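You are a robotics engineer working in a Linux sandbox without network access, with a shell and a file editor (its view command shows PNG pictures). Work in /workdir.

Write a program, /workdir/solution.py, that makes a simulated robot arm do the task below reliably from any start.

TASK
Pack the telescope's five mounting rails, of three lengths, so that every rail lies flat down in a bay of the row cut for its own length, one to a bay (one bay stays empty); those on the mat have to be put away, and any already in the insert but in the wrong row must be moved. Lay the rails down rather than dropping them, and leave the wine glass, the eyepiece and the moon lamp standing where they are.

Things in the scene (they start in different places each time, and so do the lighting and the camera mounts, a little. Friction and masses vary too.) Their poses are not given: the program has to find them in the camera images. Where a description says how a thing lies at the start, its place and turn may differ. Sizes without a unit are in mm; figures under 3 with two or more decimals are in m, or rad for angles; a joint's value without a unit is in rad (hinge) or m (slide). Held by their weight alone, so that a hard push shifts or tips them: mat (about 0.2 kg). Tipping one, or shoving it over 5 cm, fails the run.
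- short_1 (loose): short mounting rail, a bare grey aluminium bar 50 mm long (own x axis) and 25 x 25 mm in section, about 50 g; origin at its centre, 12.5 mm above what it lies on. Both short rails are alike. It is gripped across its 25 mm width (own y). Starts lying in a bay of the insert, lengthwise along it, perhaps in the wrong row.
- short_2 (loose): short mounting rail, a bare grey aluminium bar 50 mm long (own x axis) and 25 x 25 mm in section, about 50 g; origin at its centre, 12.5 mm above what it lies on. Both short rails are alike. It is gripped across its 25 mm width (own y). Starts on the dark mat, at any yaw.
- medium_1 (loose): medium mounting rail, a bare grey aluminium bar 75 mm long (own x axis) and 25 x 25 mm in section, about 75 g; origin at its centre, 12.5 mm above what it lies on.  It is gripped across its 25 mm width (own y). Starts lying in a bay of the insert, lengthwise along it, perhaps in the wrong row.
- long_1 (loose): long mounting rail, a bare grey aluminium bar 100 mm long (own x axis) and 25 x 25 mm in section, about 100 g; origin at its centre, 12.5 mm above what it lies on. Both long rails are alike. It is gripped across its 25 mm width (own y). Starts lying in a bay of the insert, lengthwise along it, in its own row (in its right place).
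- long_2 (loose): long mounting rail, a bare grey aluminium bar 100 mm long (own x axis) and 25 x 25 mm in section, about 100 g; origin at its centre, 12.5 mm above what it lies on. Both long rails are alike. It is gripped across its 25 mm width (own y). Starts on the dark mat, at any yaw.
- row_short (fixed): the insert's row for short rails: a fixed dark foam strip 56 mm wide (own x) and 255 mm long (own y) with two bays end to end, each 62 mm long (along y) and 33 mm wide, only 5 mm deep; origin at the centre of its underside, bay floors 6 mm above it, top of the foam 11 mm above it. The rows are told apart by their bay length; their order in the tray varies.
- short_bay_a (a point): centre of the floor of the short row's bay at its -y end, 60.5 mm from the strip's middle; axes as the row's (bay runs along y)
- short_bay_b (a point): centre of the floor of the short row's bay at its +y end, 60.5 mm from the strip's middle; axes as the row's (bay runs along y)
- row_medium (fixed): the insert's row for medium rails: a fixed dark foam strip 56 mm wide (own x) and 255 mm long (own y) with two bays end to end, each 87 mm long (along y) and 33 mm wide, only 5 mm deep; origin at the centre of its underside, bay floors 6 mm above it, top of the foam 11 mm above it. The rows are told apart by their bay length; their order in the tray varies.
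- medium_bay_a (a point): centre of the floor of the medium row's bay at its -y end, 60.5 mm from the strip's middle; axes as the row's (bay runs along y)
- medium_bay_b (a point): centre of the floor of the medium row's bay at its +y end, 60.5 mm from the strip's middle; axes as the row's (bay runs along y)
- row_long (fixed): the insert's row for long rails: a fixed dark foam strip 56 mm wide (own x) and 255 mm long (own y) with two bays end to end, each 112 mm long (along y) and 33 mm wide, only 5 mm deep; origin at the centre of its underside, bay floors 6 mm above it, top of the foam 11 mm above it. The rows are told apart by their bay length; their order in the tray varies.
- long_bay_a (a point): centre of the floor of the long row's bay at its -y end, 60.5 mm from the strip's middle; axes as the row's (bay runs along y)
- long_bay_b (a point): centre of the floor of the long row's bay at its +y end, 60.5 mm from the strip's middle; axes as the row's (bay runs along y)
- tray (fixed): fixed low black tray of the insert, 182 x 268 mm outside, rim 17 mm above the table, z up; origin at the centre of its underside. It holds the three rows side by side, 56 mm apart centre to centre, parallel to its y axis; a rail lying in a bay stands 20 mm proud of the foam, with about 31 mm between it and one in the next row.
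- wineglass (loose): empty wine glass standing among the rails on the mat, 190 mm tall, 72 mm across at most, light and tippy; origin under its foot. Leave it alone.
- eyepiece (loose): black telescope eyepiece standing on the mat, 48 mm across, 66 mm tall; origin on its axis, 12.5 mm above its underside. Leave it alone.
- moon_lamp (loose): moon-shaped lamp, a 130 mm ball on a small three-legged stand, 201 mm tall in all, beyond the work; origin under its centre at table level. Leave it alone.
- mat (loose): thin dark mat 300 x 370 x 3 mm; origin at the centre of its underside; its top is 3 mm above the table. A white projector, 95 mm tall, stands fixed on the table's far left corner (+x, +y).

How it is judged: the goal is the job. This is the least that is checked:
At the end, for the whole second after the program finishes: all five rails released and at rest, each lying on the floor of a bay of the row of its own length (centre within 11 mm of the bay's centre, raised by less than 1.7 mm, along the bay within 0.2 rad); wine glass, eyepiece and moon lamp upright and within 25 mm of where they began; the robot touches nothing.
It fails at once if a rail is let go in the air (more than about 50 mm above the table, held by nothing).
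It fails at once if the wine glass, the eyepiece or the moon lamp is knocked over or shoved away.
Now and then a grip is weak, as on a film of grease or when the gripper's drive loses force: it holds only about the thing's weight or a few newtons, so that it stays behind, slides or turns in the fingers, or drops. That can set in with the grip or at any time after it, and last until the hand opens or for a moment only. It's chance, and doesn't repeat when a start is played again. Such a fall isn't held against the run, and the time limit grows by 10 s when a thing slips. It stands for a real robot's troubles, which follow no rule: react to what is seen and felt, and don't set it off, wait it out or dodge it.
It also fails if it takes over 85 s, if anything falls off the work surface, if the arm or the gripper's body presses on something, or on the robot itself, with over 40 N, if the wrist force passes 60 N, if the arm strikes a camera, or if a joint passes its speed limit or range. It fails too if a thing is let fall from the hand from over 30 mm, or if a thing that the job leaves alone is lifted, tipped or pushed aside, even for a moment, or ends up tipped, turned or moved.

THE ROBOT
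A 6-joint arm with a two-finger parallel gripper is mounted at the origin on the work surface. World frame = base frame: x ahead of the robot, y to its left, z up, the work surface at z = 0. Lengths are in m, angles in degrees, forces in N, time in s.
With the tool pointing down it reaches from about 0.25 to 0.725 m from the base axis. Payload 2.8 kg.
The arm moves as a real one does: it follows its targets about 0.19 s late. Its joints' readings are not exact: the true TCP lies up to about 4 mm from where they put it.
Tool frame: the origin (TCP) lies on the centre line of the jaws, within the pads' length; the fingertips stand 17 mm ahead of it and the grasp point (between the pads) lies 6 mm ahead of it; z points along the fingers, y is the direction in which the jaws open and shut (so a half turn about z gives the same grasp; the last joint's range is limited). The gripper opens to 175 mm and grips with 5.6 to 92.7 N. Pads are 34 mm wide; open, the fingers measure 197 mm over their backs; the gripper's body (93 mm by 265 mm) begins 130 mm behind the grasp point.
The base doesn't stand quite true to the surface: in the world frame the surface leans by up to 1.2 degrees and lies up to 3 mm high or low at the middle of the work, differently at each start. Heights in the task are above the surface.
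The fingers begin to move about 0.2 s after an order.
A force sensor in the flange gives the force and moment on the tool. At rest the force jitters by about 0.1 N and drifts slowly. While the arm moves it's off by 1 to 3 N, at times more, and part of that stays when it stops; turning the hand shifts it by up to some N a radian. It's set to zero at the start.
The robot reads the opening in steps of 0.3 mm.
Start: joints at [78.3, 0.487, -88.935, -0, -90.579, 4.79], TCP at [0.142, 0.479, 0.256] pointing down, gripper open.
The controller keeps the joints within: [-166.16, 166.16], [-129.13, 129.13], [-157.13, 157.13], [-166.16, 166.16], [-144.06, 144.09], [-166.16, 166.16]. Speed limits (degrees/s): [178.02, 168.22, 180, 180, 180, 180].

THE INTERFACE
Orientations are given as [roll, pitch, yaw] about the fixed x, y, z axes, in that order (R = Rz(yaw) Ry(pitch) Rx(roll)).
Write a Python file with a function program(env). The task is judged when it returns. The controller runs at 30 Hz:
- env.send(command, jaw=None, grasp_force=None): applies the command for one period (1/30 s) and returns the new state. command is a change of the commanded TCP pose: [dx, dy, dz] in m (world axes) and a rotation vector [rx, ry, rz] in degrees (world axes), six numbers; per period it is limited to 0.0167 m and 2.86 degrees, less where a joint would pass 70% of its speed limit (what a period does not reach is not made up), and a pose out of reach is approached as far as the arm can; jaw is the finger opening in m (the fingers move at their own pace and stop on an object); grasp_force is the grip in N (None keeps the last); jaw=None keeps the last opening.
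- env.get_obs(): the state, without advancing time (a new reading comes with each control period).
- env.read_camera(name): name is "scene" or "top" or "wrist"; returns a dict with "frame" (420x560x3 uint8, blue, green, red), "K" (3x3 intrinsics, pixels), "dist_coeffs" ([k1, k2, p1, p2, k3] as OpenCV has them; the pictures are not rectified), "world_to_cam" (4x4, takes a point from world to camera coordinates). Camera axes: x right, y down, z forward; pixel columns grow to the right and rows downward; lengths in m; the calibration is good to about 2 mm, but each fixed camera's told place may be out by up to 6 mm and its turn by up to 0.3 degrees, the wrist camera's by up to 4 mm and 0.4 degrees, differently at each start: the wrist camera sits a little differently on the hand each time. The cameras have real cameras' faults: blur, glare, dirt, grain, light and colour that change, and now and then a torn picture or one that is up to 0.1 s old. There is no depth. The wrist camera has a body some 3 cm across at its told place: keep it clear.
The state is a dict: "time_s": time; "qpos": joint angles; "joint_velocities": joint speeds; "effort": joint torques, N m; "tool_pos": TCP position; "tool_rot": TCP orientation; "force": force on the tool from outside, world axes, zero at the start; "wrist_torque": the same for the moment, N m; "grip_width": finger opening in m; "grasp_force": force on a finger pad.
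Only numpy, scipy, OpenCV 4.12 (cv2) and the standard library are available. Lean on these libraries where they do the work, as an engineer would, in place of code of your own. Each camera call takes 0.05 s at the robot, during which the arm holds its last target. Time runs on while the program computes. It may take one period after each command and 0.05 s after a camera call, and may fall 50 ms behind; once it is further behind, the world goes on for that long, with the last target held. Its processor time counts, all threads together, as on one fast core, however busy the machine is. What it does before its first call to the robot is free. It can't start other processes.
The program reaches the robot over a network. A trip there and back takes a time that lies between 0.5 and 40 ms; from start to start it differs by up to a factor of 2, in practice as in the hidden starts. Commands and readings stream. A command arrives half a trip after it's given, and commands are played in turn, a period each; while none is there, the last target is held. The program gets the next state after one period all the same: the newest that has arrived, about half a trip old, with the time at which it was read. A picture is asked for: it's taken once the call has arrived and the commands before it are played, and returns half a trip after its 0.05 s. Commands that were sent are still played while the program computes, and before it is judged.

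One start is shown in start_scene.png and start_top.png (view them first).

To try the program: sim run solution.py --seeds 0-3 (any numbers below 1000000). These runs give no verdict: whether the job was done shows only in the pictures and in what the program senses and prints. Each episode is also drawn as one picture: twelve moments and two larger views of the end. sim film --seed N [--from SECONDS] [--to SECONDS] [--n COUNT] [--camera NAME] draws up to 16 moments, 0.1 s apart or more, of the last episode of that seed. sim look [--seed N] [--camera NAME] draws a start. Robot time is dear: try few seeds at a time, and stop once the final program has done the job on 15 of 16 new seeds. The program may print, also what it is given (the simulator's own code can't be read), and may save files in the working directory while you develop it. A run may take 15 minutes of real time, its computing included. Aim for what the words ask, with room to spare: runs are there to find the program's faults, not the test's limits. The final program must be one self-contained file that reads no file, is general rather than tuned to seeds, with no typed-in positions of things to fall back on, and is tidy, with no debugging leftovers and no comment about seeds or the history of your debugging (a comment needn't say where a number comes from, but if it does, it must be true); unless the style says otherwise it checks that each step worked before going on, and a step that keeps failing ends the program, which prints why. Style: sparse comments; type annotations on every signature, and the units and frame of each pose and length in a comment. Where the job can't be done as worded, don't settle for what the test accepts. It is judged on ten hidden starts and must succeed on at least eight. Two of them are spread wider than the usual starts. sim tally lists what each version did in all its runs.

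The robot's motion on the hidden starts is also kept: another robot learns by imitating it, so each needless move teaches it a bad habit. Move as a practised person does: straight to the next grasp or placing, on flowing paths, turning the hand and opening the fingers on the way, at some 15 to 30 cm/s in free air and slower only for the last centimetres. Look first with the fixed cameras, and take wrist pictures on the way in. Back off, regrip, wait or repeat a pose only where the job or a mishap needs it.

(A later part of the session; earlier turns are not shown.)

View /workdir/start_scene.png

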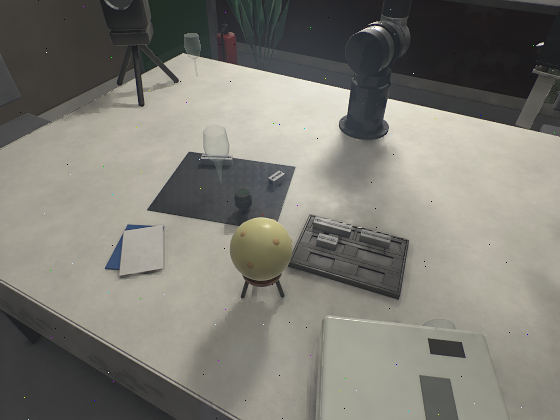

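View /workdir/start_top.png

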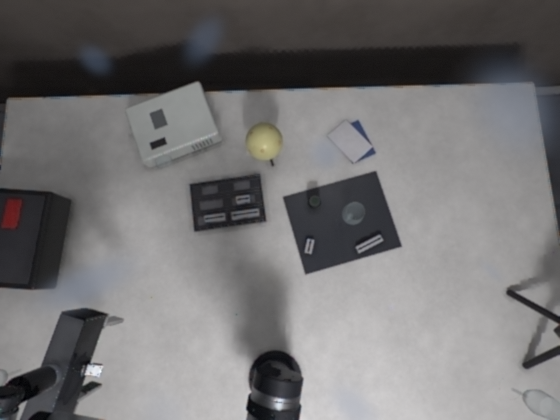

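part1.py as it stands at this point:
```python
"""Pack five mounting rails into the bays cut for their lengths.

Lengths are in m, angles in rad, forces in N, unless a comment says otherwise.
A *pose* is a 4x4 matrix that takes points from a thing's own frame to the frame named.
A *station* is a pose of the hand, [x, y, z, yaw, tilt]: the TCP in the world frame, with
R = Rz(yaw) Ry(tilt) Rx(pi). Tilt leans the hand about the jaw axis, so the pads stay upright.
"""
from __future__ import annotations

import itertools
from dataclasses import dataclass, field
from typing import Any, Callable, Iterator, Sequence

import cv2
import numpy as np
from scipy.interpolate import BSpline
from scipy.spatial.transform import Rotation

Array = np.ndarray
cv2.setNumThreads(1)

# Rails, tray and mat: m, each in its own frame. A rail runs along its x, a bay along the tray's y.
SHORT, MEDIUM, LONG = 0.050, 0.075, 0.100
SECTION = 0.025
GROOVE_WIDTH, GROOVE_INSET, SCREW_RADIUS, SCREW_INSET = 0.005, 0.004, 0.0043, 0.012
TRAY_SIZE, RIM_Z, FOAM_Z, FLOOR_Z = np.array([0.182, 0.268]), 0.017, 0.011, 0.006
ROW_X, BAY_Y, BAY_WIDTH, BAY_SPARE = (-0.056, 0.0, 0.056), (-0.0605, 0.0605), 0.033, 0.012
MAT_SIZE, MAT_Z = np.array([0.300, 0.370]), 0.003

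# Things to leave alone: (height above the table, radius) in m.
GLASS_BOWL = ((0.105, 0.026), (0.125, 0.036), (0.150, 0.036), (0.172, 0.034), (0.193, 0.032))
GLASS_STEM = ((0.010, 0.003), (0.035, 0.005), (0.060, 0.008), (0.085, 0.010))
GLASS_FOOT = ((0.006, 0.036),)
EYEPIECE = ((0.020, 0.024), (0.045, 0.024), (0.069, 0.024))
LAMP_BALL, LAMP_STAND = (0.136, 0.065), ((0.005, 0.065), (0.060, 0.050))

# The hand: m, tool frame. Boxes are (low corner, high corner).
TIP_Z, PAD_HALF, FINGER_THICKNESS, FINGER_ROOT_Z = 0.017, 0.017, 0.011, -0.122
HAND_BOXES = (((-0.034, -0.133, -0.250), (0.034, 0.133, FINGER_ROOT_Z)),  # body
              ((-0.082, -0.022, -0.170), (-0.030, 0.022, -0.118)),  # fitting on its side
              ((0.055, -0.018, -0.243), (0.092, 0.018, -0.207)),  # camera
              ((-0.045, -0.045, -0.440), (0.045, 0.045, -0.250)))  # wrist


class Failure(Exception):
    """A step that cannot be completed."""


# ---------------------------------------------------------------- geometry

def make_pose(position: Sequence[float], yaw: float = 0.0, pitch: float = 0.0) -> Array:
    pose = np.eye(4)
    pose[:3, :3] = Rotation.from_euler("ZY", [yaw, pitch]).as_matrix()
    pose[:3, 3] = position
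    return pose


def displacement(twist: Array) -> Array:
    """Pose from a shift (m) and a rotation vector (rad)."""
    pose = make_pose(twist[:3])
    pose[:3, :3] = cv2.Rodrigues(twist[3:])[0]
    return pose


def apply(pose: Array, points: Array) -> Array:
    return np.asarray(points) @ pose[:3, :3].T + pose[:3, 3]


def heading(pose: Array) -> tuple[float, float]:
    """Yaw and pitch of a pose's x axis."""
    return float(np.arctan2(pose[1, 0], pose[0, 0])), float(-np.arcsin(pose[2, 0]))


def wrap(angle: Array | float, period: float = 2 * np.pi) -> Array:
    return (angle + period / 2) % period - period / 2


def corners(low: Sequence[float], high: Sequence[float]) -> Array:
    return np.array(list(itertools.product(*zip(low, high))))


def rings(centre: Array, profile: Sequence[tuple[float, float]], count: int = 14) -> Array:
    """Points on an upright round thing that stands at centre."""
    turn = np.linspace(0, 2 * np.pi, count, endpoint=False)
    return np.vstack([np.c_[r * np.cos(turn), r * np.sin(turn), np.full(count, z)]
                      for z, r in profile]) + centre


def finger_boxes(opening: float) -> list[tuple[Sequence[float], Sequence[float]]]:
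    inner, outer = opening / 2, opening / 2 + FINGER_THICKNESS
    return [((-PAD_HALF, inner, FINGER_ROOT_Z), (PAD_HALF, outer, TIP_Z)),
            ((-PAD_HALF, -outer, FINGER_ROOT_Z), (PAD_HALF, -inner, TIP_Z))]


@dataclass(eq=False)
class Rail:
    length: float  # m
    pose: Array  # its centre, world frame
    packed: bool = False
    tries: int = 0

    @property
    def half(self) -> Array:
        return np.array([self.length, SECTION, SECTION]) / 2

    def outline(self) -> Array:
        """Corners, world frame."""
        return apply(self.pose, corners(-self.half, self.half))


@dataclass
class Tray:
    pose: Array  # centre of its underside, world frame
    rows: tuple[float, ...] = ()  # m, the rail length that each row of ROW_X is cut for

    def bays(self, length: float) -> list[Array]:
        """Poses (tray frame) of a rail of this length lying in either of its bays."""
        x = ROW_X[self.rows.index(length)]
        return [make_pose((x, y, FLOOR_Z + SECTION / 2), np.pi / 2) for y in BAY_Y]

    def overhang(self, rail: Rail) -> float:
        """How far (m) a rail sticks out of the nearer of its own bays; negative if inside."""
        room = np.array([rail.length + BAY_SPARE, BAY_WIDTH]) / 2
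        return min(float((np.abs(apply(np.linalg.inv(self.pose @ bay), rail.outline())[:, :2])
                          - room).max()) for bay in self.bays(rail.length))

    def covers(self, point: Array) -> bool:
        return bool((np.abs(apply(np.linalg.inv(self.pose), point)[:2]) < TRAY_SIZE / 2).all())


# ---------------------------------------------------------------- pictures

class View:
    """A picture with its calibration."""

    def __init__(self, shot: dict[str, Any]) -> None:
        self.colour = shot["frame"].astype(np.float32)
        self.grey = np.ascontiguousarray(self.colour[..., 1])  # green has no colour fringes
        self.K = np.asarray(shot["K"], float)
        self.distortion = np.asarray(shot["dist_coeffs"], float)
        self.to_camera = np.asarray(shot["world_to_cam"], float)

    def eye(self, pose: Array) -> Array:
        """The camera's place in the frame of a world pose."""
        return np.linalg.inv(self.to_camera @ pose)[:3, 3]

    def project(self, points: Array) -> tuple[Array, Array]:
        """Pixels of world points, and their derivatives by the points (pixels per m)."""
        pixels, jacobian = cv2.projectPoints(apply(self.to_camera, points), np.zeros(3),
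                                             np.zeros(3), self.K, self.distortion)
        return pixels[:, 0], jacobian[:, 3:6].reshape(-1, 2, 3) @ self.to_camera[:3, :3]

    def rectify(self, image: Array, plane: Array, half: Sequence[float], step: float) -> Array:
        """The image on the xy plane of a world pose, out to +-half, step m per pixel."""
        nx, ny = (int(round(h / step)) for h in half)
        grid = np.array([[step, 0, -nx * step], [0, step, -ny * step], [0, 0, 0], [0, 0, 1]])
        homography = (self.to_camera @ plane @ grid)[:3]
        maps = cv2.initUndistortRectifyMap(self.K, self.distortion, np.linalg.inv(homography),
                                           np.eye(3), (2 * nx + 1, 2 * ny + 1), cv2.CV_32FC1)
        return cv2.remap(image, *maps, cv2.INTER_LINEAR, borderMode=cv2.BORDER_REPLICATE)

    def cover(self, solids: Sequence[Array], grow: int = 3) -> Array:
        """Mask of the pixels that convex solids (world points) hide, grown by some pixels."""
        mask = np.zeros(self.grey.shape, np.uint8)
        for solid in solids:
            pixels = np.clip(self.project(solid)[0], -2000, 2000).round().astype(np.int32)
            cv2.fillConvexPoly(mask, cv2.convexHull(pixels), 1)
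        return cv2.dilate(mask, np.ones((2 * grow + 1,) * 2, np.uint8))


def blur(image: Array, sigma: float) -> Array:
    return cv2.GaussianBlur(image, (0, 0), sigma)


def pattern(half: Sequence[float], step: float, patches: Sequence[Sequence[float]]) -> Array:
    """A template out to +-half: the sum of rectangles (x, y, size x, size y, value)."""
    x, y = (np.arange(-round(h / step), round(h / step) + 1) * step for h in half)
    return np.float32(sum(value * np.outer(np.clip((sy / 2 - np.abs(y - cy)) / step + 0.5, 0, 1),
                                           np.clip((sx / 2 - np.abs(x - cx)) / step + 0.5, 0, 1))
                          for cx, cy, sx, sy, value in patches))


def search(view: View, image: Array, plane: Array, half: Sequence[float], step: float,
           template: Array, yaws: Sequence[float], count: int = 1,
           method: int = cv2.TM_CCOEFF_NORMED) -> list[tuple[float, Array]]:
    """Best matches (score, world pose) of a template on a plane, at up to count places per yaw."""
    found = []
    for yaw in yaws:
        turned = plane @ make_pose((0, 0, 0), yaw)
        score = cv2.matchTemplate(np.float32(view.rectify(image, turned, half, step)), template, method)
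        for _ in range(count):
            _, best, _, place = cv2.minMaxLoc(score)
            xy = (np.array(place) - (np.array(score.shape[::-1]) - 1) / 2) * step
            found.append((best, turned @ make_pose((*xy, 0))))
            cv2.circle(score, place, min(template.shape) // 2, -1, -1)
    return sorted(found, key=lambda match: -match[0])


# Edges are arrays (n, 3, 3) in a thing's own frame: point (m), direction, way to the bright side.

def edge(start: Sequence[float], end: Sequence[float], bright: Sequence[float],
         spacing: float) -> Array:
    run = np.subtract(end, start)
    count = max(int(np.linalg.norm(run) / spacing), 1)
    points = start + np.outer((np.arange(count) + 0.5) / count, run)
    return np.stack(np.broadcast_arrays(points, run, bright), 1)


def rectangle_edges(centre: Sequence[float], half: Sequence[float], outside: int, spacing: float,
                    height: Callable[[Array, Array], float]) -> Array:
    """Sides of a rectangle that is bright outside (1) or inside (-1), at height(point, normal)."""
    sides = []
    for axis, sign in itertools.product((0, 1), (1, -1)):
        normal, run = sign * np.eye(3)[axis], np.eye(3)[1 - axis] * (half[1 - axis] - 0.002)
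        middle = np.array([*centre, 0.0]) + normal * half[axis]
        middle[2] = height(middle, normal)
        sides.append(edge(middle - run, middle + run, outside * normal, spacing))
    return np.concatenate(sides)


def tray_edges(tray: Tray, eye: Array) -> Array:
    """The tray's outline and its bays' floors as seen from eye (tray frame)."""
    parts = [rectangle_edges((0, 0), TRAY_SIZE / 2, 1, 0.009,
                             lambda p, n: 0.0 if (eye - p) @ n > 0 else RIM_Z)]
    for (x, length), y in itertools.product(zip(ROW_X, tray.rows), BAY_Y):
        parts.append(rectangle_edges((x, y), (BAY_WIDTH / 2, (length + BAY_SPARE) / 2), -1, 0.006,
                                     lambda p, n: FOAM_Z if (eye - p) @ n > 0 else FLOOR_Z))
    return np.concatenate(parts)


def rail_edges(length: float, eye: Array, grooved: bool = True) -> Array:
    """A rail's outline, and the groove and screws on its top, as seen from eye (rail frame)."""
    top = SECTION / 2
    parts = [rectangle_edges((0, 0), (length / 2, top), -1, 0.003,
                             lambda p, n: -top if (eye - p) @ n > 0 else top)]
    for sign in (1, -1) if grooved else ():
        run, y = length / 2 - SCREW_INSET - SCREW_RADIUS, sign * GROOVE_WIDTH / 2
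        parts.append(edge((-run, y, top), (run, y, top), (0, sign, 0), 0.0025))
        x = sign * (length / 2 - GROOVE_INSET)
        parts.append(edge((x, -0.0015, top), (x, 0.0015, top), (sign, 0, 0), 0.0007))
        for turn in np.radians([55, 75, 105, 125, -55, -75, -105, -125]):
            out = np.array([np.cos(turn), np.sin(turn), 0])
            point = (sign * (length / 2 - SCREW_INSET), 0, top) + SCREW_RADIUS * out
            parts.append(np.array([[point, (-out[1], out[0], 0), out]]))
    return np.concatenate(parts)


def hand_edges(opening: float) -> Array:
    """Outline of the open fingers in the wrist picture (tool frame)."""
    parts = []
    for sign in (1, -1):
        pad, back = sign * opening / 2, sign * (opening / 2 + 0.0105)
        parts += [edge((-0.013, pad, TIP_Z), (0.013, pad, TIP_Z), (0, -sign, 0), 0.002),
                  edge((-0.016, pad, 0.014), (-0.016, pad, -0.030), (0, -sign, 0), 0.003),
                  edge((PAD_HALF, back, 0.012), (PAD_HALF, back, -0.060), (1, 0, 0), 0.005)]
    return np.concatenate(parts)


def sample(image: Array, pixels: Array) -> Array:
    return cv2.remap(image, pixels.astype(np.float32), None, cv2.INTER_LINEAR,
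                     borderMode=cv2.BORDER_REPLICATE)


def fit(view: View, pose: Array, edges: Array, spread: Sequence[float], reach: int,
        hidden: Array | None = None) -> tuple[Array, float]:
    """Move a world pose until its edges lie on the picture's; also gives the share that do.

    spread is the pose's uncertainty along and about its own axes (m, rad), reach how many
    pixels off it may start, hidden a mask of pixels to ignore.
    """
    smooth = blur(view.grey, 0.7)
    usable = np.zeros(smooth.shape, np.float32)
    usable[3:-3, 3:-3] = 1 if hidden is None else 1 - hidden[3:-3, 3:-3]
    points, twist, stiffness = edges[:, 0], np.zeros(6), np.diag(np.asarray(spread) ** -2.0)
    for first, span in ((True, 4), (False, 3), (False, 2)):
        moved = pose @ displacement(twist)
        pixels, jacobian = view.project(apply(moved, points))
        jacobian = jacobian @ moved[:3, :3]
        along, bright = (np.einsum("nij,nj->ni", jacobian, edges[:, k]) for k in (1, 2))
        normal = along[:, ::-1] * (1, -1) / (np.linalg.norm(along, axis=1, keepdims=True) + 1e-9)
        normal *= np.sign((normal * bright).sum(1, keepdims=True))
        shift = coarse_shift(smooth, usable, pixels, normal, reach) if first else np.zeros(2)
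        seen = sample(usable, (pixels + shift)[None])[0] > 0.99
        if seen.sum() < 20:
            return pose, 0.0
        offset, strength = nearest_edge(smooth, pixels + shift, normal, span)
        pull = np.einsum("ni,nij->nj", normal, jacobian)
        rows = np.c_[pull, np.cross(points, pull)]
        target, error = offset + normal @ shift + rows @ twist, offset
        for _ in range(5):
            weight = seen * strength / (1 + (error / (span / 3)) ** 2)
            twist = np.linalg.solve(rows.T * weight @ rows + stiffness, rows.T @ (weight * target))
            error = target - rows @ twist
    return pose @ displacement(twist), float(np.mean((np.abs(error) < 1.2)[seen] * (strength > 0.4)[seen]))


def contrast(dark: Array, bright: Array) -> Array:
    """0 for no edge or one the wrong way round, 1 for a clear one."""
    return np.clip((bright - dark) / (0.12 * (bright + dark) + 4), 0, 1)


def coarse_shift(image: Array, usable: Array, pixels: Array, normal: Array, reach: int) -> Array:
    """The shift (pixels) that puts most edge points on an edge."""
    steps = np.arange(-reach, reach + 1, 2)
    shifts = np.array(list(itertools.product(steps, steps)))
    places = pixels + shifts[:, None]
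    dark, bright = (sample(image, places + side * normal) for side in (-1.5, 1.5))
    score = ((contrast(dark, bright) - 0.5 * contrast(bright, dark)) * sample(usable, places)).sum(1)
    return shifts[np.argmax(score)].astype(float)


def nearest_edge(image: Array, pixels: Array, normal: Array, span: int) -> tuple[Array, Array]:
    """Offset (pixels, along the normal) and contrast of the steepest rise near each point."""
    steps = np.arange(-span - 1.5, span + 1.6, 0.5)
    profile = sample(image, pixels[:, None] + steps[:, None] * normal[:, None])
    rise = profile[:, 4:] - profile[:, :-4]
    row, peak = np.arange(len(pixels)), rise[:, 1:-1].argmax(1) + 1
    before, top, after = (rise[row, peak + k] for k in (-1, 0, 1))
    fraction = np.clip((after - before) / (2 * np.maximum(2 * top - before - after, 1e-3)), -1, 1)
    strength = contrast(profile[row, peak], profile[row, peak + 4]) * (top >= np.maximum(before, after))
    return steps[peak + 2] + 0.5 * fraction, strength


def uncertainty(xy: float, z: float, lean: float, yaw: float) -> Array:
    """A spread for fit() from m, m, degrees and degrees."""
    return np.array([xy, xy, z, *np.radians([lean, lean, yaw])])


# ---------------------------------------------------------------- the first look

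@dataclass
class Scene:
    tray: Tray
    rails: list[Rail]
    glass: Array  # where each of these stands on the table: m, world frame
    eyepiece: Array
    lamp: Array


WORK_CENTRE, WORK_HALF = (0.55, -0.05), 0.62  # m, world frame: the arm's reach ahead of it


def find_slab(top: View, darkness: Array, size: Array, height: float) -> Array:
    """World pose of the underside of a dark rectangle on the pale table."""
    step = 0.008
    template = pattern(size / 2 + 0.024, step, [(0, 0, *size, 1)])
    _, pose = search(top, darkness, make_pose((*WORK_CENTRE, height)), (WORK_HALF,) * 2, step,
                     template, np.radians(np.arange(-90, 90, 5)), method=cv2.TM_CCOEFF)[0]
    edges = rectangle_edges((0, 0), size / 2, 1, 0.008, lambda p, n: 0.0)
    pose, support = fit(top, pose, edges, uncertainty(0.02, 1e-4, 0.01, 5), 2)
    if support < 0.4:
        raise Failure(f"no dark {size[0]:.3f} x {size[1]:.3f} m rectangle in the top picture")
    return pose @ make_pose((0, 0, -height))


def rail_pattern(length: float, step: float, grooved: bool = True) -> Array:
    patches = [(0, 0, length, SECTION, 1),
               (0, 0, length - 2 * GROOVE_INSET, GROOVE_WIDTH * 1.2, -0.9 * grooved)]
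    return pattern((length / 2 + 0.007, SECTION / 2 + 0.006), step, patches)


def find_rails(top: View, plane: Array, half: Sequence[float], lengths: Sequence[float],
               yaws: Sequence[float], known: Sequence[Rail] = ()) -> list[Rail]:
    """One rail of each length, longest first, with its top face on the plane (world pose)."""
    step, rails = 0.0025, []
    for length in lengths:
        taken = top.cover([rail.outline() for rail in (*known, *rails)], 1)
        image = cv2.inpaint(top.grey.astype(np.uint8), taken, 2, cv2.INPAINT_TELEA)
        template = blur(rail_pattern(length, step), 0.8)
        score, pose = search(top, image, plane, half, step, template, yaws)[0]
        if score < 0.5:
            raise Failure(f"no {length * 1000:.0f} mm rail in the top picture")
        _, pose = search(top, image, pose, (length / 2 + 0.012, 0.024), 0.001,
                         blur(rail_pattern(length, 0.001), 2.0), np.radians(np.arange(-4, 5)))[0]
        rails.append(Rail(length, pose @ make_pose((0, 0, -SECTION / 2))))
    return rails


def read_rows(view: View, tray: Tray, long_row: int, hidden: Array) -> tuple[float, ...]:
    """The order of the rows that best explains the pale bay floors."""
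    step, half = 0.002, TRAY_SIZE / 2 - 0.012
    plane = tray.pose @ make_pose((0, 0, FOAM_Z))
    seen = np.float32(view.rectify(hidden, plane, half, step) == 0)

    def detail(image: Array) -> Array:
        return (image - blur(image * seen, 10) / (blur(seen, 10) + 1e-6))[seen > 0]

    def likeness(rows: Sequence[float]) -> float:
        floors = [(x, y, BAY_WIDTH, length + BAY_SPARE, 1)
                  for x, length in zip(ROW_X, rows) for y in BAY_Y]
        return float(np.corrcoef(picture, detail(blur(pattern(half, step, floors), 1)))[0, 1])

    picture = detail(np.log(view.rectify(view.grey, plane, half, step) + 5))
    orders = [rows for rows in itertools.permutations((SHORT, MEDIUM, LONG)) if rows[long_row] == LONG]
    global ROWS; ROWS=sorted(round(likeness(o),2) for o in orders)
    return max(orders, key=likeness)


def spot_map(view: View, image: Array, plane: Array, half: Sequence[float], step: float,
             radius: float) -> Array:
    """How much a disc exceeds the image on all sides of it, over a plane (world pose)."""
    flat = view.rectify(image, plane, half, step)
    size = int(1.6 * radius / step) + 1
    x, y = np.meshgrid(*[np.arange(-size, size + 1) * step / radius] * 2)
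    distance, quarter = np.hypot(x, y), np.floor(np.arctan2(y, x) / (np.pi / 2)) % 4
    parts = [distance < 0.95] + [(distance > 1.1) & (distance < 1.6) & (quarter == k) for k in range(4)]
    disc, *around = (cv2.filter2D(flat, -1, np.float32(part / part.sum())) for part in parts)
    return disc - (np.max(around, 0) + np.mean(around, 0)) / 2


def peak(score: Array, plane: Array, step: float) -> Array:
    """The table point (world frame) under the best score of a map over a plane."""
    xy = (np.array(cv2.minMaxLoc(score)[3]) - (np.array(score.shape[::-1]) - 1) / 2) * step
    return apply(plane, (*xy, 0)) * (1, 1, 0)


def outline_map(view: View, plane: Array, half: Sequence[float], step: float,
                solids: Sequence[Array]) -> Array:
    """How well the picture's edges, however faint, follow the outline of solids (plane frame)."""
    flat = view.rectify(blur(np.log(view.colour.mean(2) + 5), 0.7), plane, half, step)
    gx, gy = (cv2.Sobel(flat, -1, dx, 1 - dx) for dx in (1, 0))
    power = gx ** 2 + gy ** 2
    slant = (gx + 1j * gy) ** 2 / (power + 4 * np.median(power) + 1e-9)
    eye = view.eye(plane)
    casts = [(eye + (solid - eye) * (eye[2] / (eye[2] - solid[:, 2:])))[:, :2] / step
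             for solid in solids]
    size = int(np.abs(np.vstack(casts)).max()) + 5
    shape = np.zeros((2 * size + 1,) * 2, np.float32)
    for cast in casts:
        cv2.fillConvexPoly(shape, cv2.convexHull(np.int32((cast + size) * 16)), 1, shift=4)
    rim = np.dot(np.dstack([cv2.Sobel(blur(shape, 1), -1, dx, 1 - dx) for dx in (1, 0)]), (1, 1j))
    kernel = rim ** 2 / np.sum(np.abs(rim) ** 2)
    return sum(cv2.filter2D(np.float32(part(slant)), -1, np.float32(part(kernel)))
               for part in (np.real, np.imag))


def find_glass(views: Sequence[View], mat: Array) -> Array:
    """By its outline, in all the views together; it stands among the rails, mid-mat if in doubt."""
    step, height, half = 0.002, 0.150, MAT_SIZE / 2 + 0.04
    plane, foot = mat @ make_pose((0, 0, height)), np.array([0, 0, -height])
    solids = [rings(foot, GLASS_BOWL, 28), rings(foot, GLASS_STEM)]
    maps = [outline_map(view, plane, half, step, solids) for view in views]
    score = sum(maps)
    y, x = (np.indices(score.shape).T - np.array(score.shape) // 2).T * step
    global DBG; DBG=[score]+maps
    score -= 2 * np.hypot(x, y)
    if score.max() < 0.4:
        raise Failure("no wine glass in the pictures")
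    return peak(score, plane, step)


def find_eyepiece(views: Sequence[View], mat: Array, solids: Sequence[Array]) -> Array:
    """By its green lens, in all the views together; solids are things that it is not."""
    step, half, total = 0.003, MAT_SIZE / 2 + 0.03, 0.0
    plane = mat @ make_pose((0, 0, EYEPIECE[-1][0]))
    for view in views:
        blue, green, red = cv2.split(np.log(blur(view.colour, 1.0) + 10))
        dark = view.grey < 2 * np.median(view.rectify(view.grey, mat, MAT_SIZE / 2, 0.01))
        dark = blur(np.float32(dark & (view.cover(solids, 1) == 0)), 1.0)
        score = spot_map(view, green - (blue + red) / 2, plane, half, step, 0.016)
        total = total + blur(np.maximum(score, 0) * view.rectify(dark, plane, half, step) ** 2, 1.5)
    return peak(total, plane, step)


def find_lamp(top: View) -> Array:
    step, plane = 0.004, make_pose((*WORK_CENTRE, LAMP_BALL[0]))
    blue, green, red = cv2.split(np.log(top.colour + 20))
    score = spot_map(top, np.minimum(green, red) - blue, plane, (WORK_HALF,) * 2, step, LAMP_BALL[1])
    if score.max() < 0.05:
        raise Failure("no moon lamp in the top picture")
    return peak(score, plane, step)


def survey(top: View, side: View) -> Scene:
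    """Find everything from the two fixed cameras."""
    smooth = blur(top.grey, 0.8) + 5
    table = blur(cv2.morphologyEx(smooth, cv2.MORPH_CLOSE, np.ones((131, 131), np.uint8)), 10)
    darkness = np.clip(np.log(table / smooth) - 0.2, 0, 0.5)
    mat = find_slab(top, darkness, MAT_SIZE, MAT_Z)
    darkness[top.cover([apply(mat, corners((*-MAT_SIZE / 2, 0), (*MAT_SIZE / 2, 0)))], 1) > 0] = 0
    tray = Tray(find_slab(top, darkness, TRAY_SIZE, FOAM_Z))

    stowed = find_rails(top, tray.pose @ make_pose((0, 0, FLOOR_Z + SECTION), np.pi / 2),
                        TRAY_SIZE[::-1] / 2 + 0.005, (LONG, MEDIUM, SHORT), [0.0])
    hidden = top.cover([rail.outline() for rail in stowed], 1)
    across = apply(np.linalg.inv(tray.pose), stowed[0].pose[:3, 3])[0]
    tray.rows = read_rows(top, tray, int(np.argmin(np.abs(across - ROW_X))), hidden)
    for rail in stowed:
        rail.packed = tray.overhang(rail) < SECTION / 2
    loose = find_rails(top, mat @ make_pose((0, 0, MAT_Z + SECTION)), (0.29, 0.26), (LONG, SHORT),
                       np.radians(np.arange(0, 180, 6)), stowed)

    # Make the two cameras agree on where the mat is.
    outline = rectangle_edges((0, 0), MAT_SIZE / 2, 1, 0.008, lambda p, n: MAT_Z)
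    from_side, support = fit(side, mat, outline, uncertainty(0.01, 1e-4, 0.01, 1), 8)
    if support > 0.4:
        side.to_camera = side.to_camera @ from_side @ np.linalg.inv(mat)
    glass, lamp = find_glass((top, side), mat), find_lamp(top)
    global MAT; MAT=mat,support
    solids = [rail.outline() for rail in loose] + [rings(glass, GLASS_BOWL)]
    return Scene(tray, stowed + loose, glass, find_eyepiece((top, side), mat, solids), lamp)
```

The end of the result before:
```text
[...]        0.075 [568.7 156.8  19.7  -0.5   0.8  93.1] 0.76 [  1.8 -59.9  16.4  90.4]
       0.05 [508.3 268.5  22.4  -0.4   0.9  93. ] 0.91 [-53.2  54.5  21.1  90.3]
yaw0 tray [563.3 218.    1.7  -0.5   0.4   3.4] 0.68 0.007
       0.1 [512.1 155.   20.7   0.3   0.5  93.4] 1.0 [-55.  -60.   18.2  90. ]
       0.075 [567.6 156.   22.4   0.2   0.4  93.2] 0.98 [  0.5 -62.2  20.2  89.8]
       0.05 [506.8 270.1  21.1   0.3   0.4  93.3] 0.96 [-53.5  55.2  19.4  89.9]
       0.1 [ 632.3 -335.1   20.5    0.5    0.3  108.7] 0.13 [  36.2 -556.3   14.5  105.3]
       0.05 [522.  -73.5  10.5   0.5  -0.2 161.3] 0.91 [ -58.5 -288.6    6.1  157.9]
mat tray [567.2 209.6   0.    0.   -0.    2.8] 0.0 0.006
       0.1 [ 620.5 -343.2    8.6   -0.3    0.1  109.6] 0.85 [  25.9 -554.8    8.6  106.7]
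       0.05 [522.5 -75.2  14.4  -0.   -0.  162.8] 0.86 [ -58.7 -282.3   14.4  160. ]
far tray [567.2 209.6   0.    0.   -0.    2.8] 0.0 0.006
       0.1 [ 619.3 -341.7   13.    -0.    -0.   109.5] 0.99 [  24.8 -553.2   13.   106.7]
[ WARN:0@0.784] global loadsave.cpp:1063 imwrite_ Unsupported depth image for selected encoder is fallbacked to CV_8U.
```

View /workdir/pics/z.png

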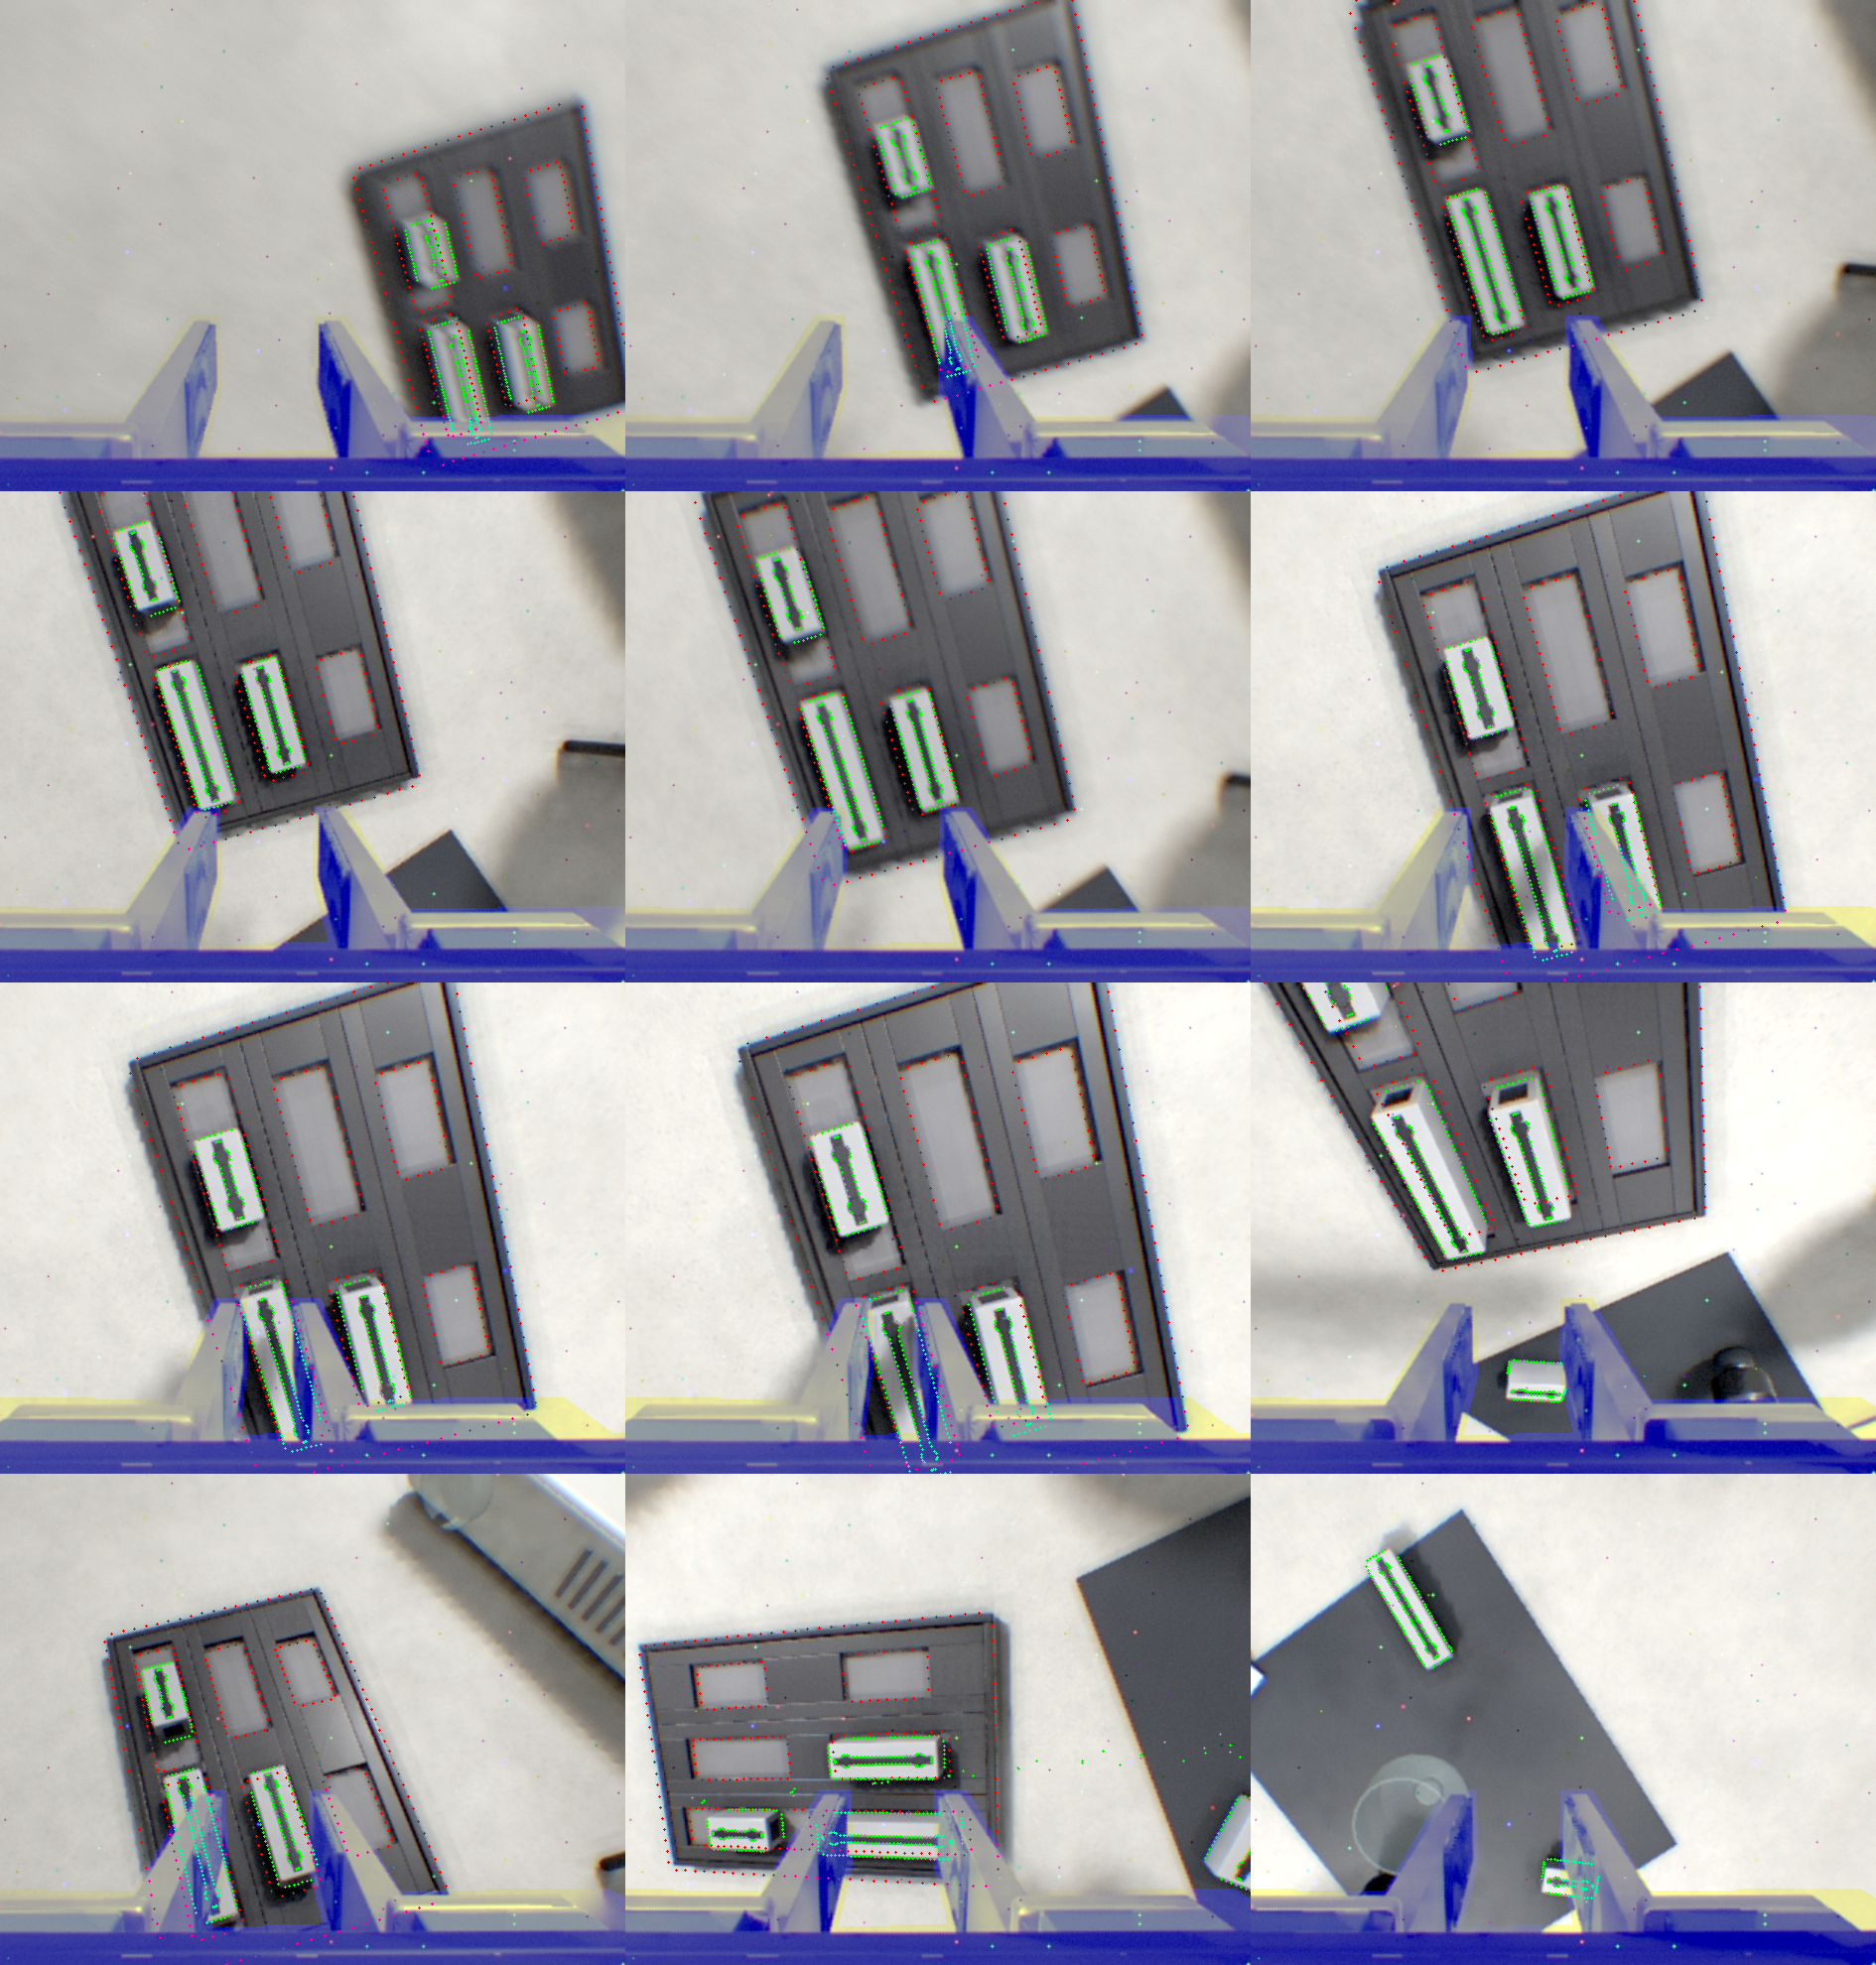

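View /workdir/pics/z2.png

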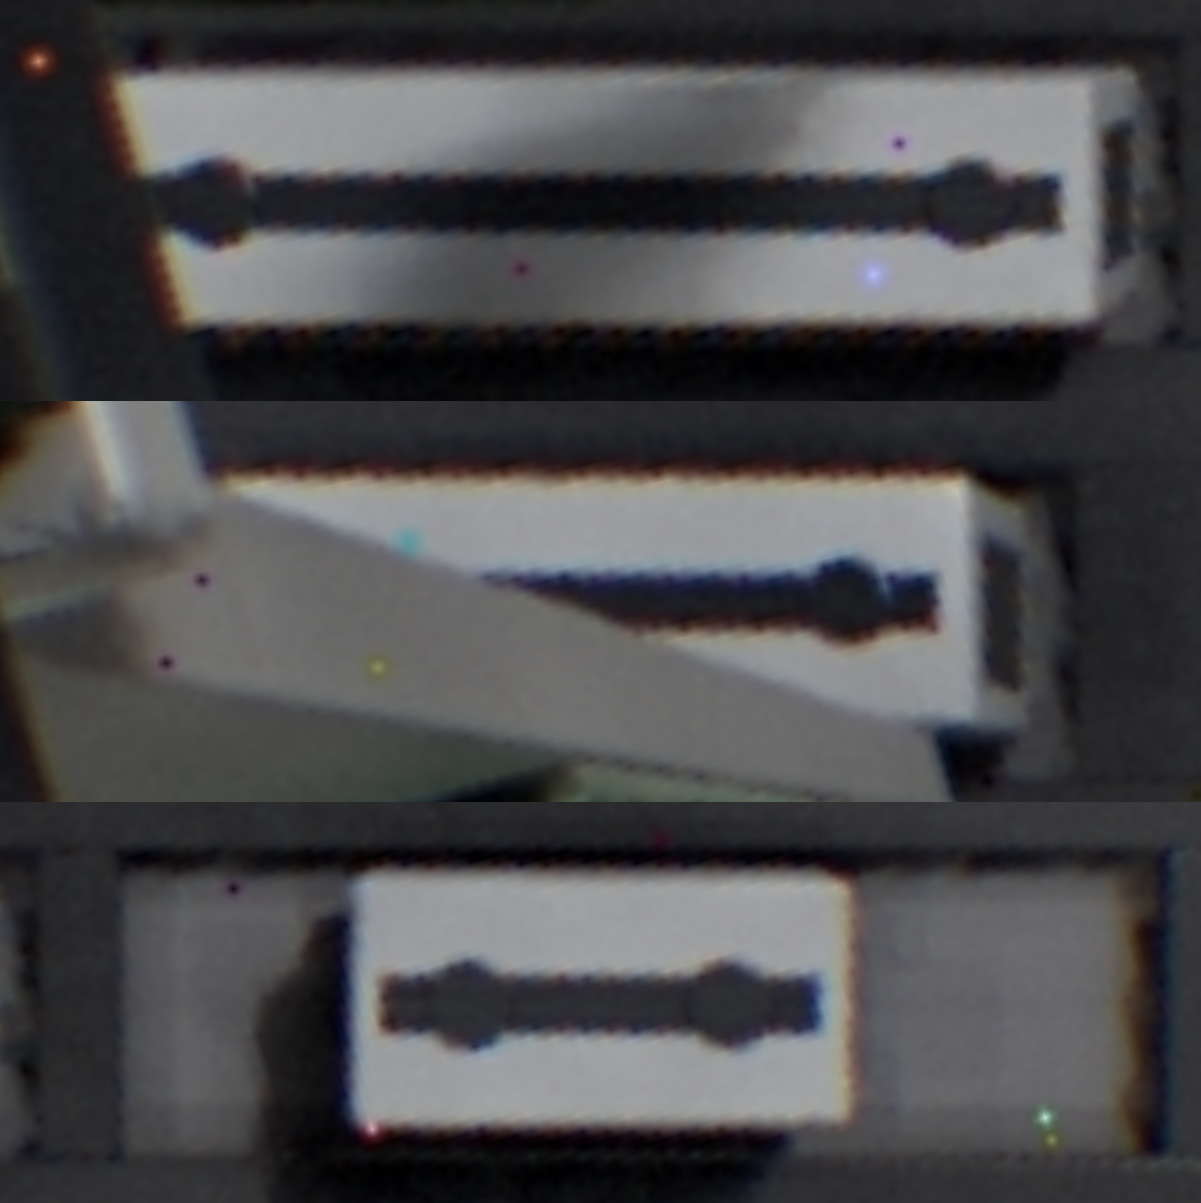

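```bash
cd /workdir; python3 - <<'E'
s=open('/workdir/part1.py').read()
s=s.replace("0.005, 0.004, 0.0043, 0.012","0.0055, 0.003, 0.0044, 0.012")
a=s.index('def tray_edges');b=s.index('def rail_edges')
s=s[:a]+'''def tray_edges(tray: Tray, eye: Array) -> Array:
    """The tray's outline and its bays as seen from eye (tray frame)."""
    parts = [rectangle_edges((0, 0), TRAY_SIZE / 2, 1, 0.009,
                             lambda p, n: 0.0 if (eye - p) @ n > 0 else RIM_Z)]
    for (x, length), y in itertools.product(zip(ROW_X, tray.rows), BAY_Y):
        half = (BAY_WIDTH / 2, (length + BAY_SPARE) / 2)
        floor = rectangle_edges((x, y), half, -1, 0.006,
                                lambda p, n: FOAM_Z if (eye - p) @ n > 0 else FLOOR_Z)
        shaded_walls = rectangle_edges((x, y), half, 1, 0.012, lambda p, n: FOAM_Z)
        parts += [floor, shaded_walls]
    return np.concatenate(parts)


'''+s[b:]
a=s.index('def fit(');b=s.index('def uncertainty')
s=s[:a]+'''def contrast(dark: Array, bright: Array) -> Array:
    """0 for no edge or one the wrong way round, 1 for a clear one."""
    return np.clip((bright - dark) / (0.10 * (bright + dark) + 3), 0, 1)


def coarse_shift(image: Array, usable: Array, pixels: Array, normal: Array, reach: int) -> Array:
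    """The shift (pixels) that puts most edge points on an edge."""
    steps = np.arange(-reach, reach + 1, 2)
    shifts = np.array(list(itertools.product(steps, steps)))
    places = pixels + shifts[:, None]
    dark, bright = (sample(image, places + side * normal) for side in (-1.5, 1.5))
    score = (contrast(dark, bright) - 0.3 * contrast(bright, dark)) * sample(usable, places)
    return shifts[np.argmax(score.sum(1))].astype(float)


def rises(image: Array, pixels: Array, normal: Array) -> tuple[Array, Array]:
    """Offsets (pixels along the normal) and contrasts of the three steepest rises near each point."""
    steps = np.arange(-7, 7.1, 0.5)
    profile = sample(image, pixels[:, None] + steps[:, None] * normal[:, None])
    rise = profile[:, 4:] - profile[:, :-4]
    before, top, after = rise[:, :-2], rise[:, 1:-1], rise[:, 2:]
    crest = (top >= before) & (top > after)
    offset = steps[3:-3] + (after - before) / (4 * np.maximum(2 * top - before - after, 1e-3))
    strength = contrast(profile[:, 1:-5], profile[:, 5:-1]) * crest
    best = np.argsort(-top * crest, axis=1)[:, :3]
    return np.take_along_axis(offset * crest, best, 1), np.take_along_axis(strength, best, 1)


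def fit(view: View, pose: Array, edges: Array, spread: Sequence[float], reach: int,
        hidden: Array | None = None) -> tuple[Array, float]:
    """Move a world pose until its edges lie on the picture's; also gives the share that do.

    spread is the pose's uncertainty along and about its own axes (m, rad), reach how many
    pixels off it may start, hidden a mask of pixels to ignore.
    """
    smooth = blur(view.grey, 0.6)
    usable = np.zeros(smooth.shape, np.float32)
    usable[3:-3, 3:-3] = 1 if hidden is None else 1 - hidden[3:-3, 3:-3]
    twist, stiffness = np.zeros(6), np.diag(np.asarray(spread) ** -2.0)
    for first in (True, False):
        moved = pose @ displacement(twist)
        pixels, jacobian = view.project(apply(moved, edges[:, 0]))
        jacobian = jacobian @ moved[:3, :3]
        along, bright = (np.einsum("nij,nj->ni", jacobian, edges[:, k]) for k in (1, 2))
        normal = along[:, ::-1] * (1, -1) / (np.linalg.norm(along, axis=1, keepdims=True) + 1e-9)
        normal *= np.sign((normal * bright).sum(1, keepdims=True))
        shift = coarse_shift(smooth, usable, pixels, normal, reach) if first else np.zeros(2)
        seen = sample(usable, (pixels + shift)[None])[0] > 0.99
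        if seen.sum() < 20:
            return pose, 0.0
        offset, strength = rises(smooth, (pixels + shift)[seen], normal[seen])
        pull = np.einsum("ni,nij->nj", normal, jacobian)
        rows = np.c_[pull, np.cross(edges[:, 0], pull)][seen]  # pixels per unit of twist
        target = offset + (normal[seen] @ shift + rows @ twist)[:, None]
        if first:
            error, widths = offset, (3.0, 2.0, 1.5, 1.5)
        else:
            twist = best_vote(rows, offset, strength, twist, stiffness)
            error, widths = target - (rows @ twist)[:, None], (0.8, 0.7, 0.7, 0.7)
        for width in widths:
            weight = strength * np.exp(-0.5 * (error / width) ** 2)
            twist = np.linalg.solve(rows.T * weight.sum(1) @ rows + stiffness,
                                    rows.T @ (weight * target).sum(1))
            error = target - (rows @ twist)[:, None]
    return pose @ displacement(twist), float(((np.abs(error) < 1.2) & (strength > 0.4)).any(1).mean())


def best_vote(rows: Array, offset: Array, strength: Array, twist: Array, stiffness: Array) -> Array:
    """The twist nearby that most edges agree with, faint ones too: shadows make false edges."""
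    steps = np.arange(-6, 6.01, 0.25)
    votes = (strength[..., None] * np.exp(-0.5 * ((offset[..., None] - steps) / 0.7) ** 2)).max(1)
    information = (rows.T @ rows + stiffness)[:3, :3] / len(rows)
    values, axes = np.linalg.eigh(information)
    grid = np.array(list(itertools.product(np.arange(-2, 2.1, 0.4), repeat=3)))
    moves = np.c_[grid @ (axes / np.sqrt(values)).T, np.zeros_like(grid)]
    places = np.clip(np.rint((moves @ rows.T + 6) * 4), 0, len(steps) - 1).astype(int)
    tried = twist + moves
    score = votes[np.arange(len(rows)), places].sum(1) - 0.5 * (tried @ stiffness * tried).sum(1)
    return tried[np.argmax(score)]


'''+s[b:]
open('/workdir/part1.py','w').write(s)
E
python3 t3.py 2>/dev/null
```

```text
[567.2 209.6   0.    0.   -0.    2.8] [array([514.2, 146.9,  18.5,  -0. ,  -0. ,  92.8]), array([570.1, 149.7,  18.5,  -0. ,  -0. ,  92.8]), array([510.4, 263.4,  18.5,  -0. ,  -0. ,  92.8]), array([ 615.6, -347.5,   15.5,    0. ,   -0. ,  108.6]), array([522.5, -81.7,  15.5,  -0. ,  -0. , 161.6])]
mov tray [562.7 215.   -4.6   0.8   0.4   2.8] 0.41 0.028
       0.1 [513.  151.1  19.4   0.5  -0.8  92.7] 0.58 [-52.9 -61.   24.6  89.9]
       0.075 [570.6 150.   13.4   0.4  -0.9  92. ] 0.51 [  4.6 -65.   19.1  89.2]
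       0.05 [510.4 264.   15.8   0.5  -0.9  92. ] 0.66 [-50.   51.9  19.3  89.2]
mov tray [566.2 214.7 -10.3   0.4  -0.3   2.8] 0.49 0.05
       0.1 [510.2 153.3  13.1  -0.   -0.3  91.5] 0.57 [-58.8 -58.4  24.   88.7]
       0.075 [569.9 152.3  12.7  -0.4  -0.4  92.4] 0.78 [  0.8 -62.4  23.4  89.6]
       0.05 [506.9 271.    9.4  -0.2  -0.3  93.9] 0.49 [-56.4  59.3  19.5  91.1]
mov tray [561.  216.4   7.9   0.2   0.1   2.7] 0.48 0.048
       0.1 [511.9 154.6  24.9  -0.1  -0.2  92.9] 0.91 [-52.  -59.3  17.1  90.2]
       0.075 [567.  156.4  26.7   0.2  -0.2  92.7] 0.85 [  3.2 -60.1  19.   90. ]
       0.05 [507.7 269.3  28.5  -0.   -0.3  92.2] 0.76 [-50.8  55.4  20.3  89.6]
tray16 tray [564.1 216.9  -2.1  -0.1   0.5   3. ] 0.59 0.034
       0.1 [511.5 154.   19.7   0.3   0.1  93.2] 1.0 [-56.  -60.1  21.2  90.2]
       0.075 [566.9 155.7  18.4   0.5   0.1  93.1] 1.0 [ -0.6 -61.2  20.4  90.1]
       0.05 [506.1 269.8  17.8   0.3   0.1  93. ] 0.94 [-55.4  55.8  19.6  90. ]
mov tray [563.8 218.1  -3.5  -0.3   0.5   3. ] 0.58 0.047
       0.1 [511.6 153.   20.4   0.3   0.3  93.1] 0.91 [-55.7 -62.3  23.1  90.1]
       0.075 [567.  154.5  19.5   0.5   0.3  93.1] 0.88 [ -0.4 -63.7  22.6  90.1]
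       0.05 [505.6 270.9  16.1   0.3   0.3  93.1] 0.89 [-55.4  55.8  19.4  90.1]
tray09 tray [564.4 215.4  -2.6   0.7   0.3   3.2] 0.51 0.047
       0.1 [511.6 153.5  18.8   0.1  -0.7  93. ] 0.97 [-56.3 -58.6  21.8  89.9]
       0.075 [567.7 153.8  15.    0.3  -0.7  93.3] 0.86 [ -0.2 -61.5  18.3  90.2]
       0.05 [506.6 268.6  18.8   0.1  -0.7  93. ] 1.0 [-54.9  56.6  20.4  89.9]
tray09c tray [563.8 214.9  -0.7  -0.3   0.5   2.7] 0.53 0.048
       0.1 [511.4 152.9  18.    0.4   0.3  93.2] 0.93 [-55.4 -59.5  17.9  90.5]
       0.075 [567.6 154.   16.5   0.5   0.3  93. ] 0.72 [  0.8 -61.1  16.9  90.3]
       0.05 [506.6 268.5  19.3   0.4   0.3  93. ] 1.0 [-54.8  56.1  19.8  90.3]
tray06 tray [563.9 214.6  -0.6  -0.3   0.5   2.7] 0.51 0.035
       0.1 [511.2 156.2  17.5   0.5   0.3  92.9] 0.8 [-55.6 -55.9  17.3  90.2]
       0.075 [567.5 153.9  18.2   0.5   0.3  93. ] 0.64 [  0.6 -60.9  18.4  90.3]
       0.05 [506.8 268.3  19.4   0.3   0.3  93.1] 1.0 [-54.7  56.2  19.8  90.4]
tilt35 tray [563.9 212.9  -4.2   0.8   0.    3. ] 0.63 0.033
       0.1 [510.6 152.   19.   -0.1  -0.8  92.9] 1.0 [-56.4 -57.6  24.   89.9]
       0.075 [566.2 153.   18.6  -0.2  -0.8  93. ] 1.0 [ -0.8 -59.5  23.7  90. ]
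       0.05 [503.8 266.2  15.1  -0.   -0.9  93.6] 1.0 [-57.2  56.7  18.5  90.6]
       0.05 [518.9 -84.1   4.6  -0.8  -0.3 160.2] 1.0 [ -60.4 -294.1   13.2  157.2]
tilt-35 tray [565.5 218.4  -1.8  -0.6  -1.1   2.9] 0.55 0.035
       0.1 [513.  155.1  19.   -1.1   0.6  93. ] 1.0 [-55.2 -60.8  21.2  90.1]
       0.075 [569.  157.1  18.5  -1.2   0.5  93.1] 0.8 [  0.8 -61.6  19.6  90.2]
       0.05 [507.9 272.3  17.2  -1.2   0.6  92.9] 0.93 [-54.3  56.6  20.6  90. ]
yaw0 tray [563.8 218.    2.5   0.7  -0.1   3.3] 0.57 0.034
       0.1 [511.6 154.7  19.   -0.2  -0.7  93. ] 1.0 [-55.7 -60.   17.4  89.7]
       0.075 [567.3 156.9  20.   -0.3  -0.6  93.1] 0.98 [  0.1 -61.   18.2  89.8]
       0.05 [506.1 271.7  18.6  -0.2  -0.7  92.9] 0.96 [-54.4  57.1  15.5  89.6]
       0.1 [ 611.9 -340.6   12.    -0.3   -0.6  109.6] 0.09 [  15.8 -560.3   16.2  106.3]
       0.05 [520.1 -75.7   4.3  -0.7  -0.2 161.1] 0.95 [ -60.5 -290.7    5.4  157.8]
mat tray [567.2 209.6   0.    0.   -0.    2.8] 0.0 0.031
       0.1 [ 620.8 -343.4    5.8   -0.3    0.1  109.6] 0.94 [  26.2 -555.     5.8  106.7]
       0.05 [521.9 -75.   13.8  -0.   -0.  163.5] 0.97 [ -59.3 -282.    13.8  160.6]
far tray [567.2 209.6   0.    0.   -0.    2.8] 0.0 0.031
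       0.1 [ 619.2 -341.6   12.4   -0.1   -0.   109.5] 1.0 [  24.7 -553.1   12.4  106.7]
```

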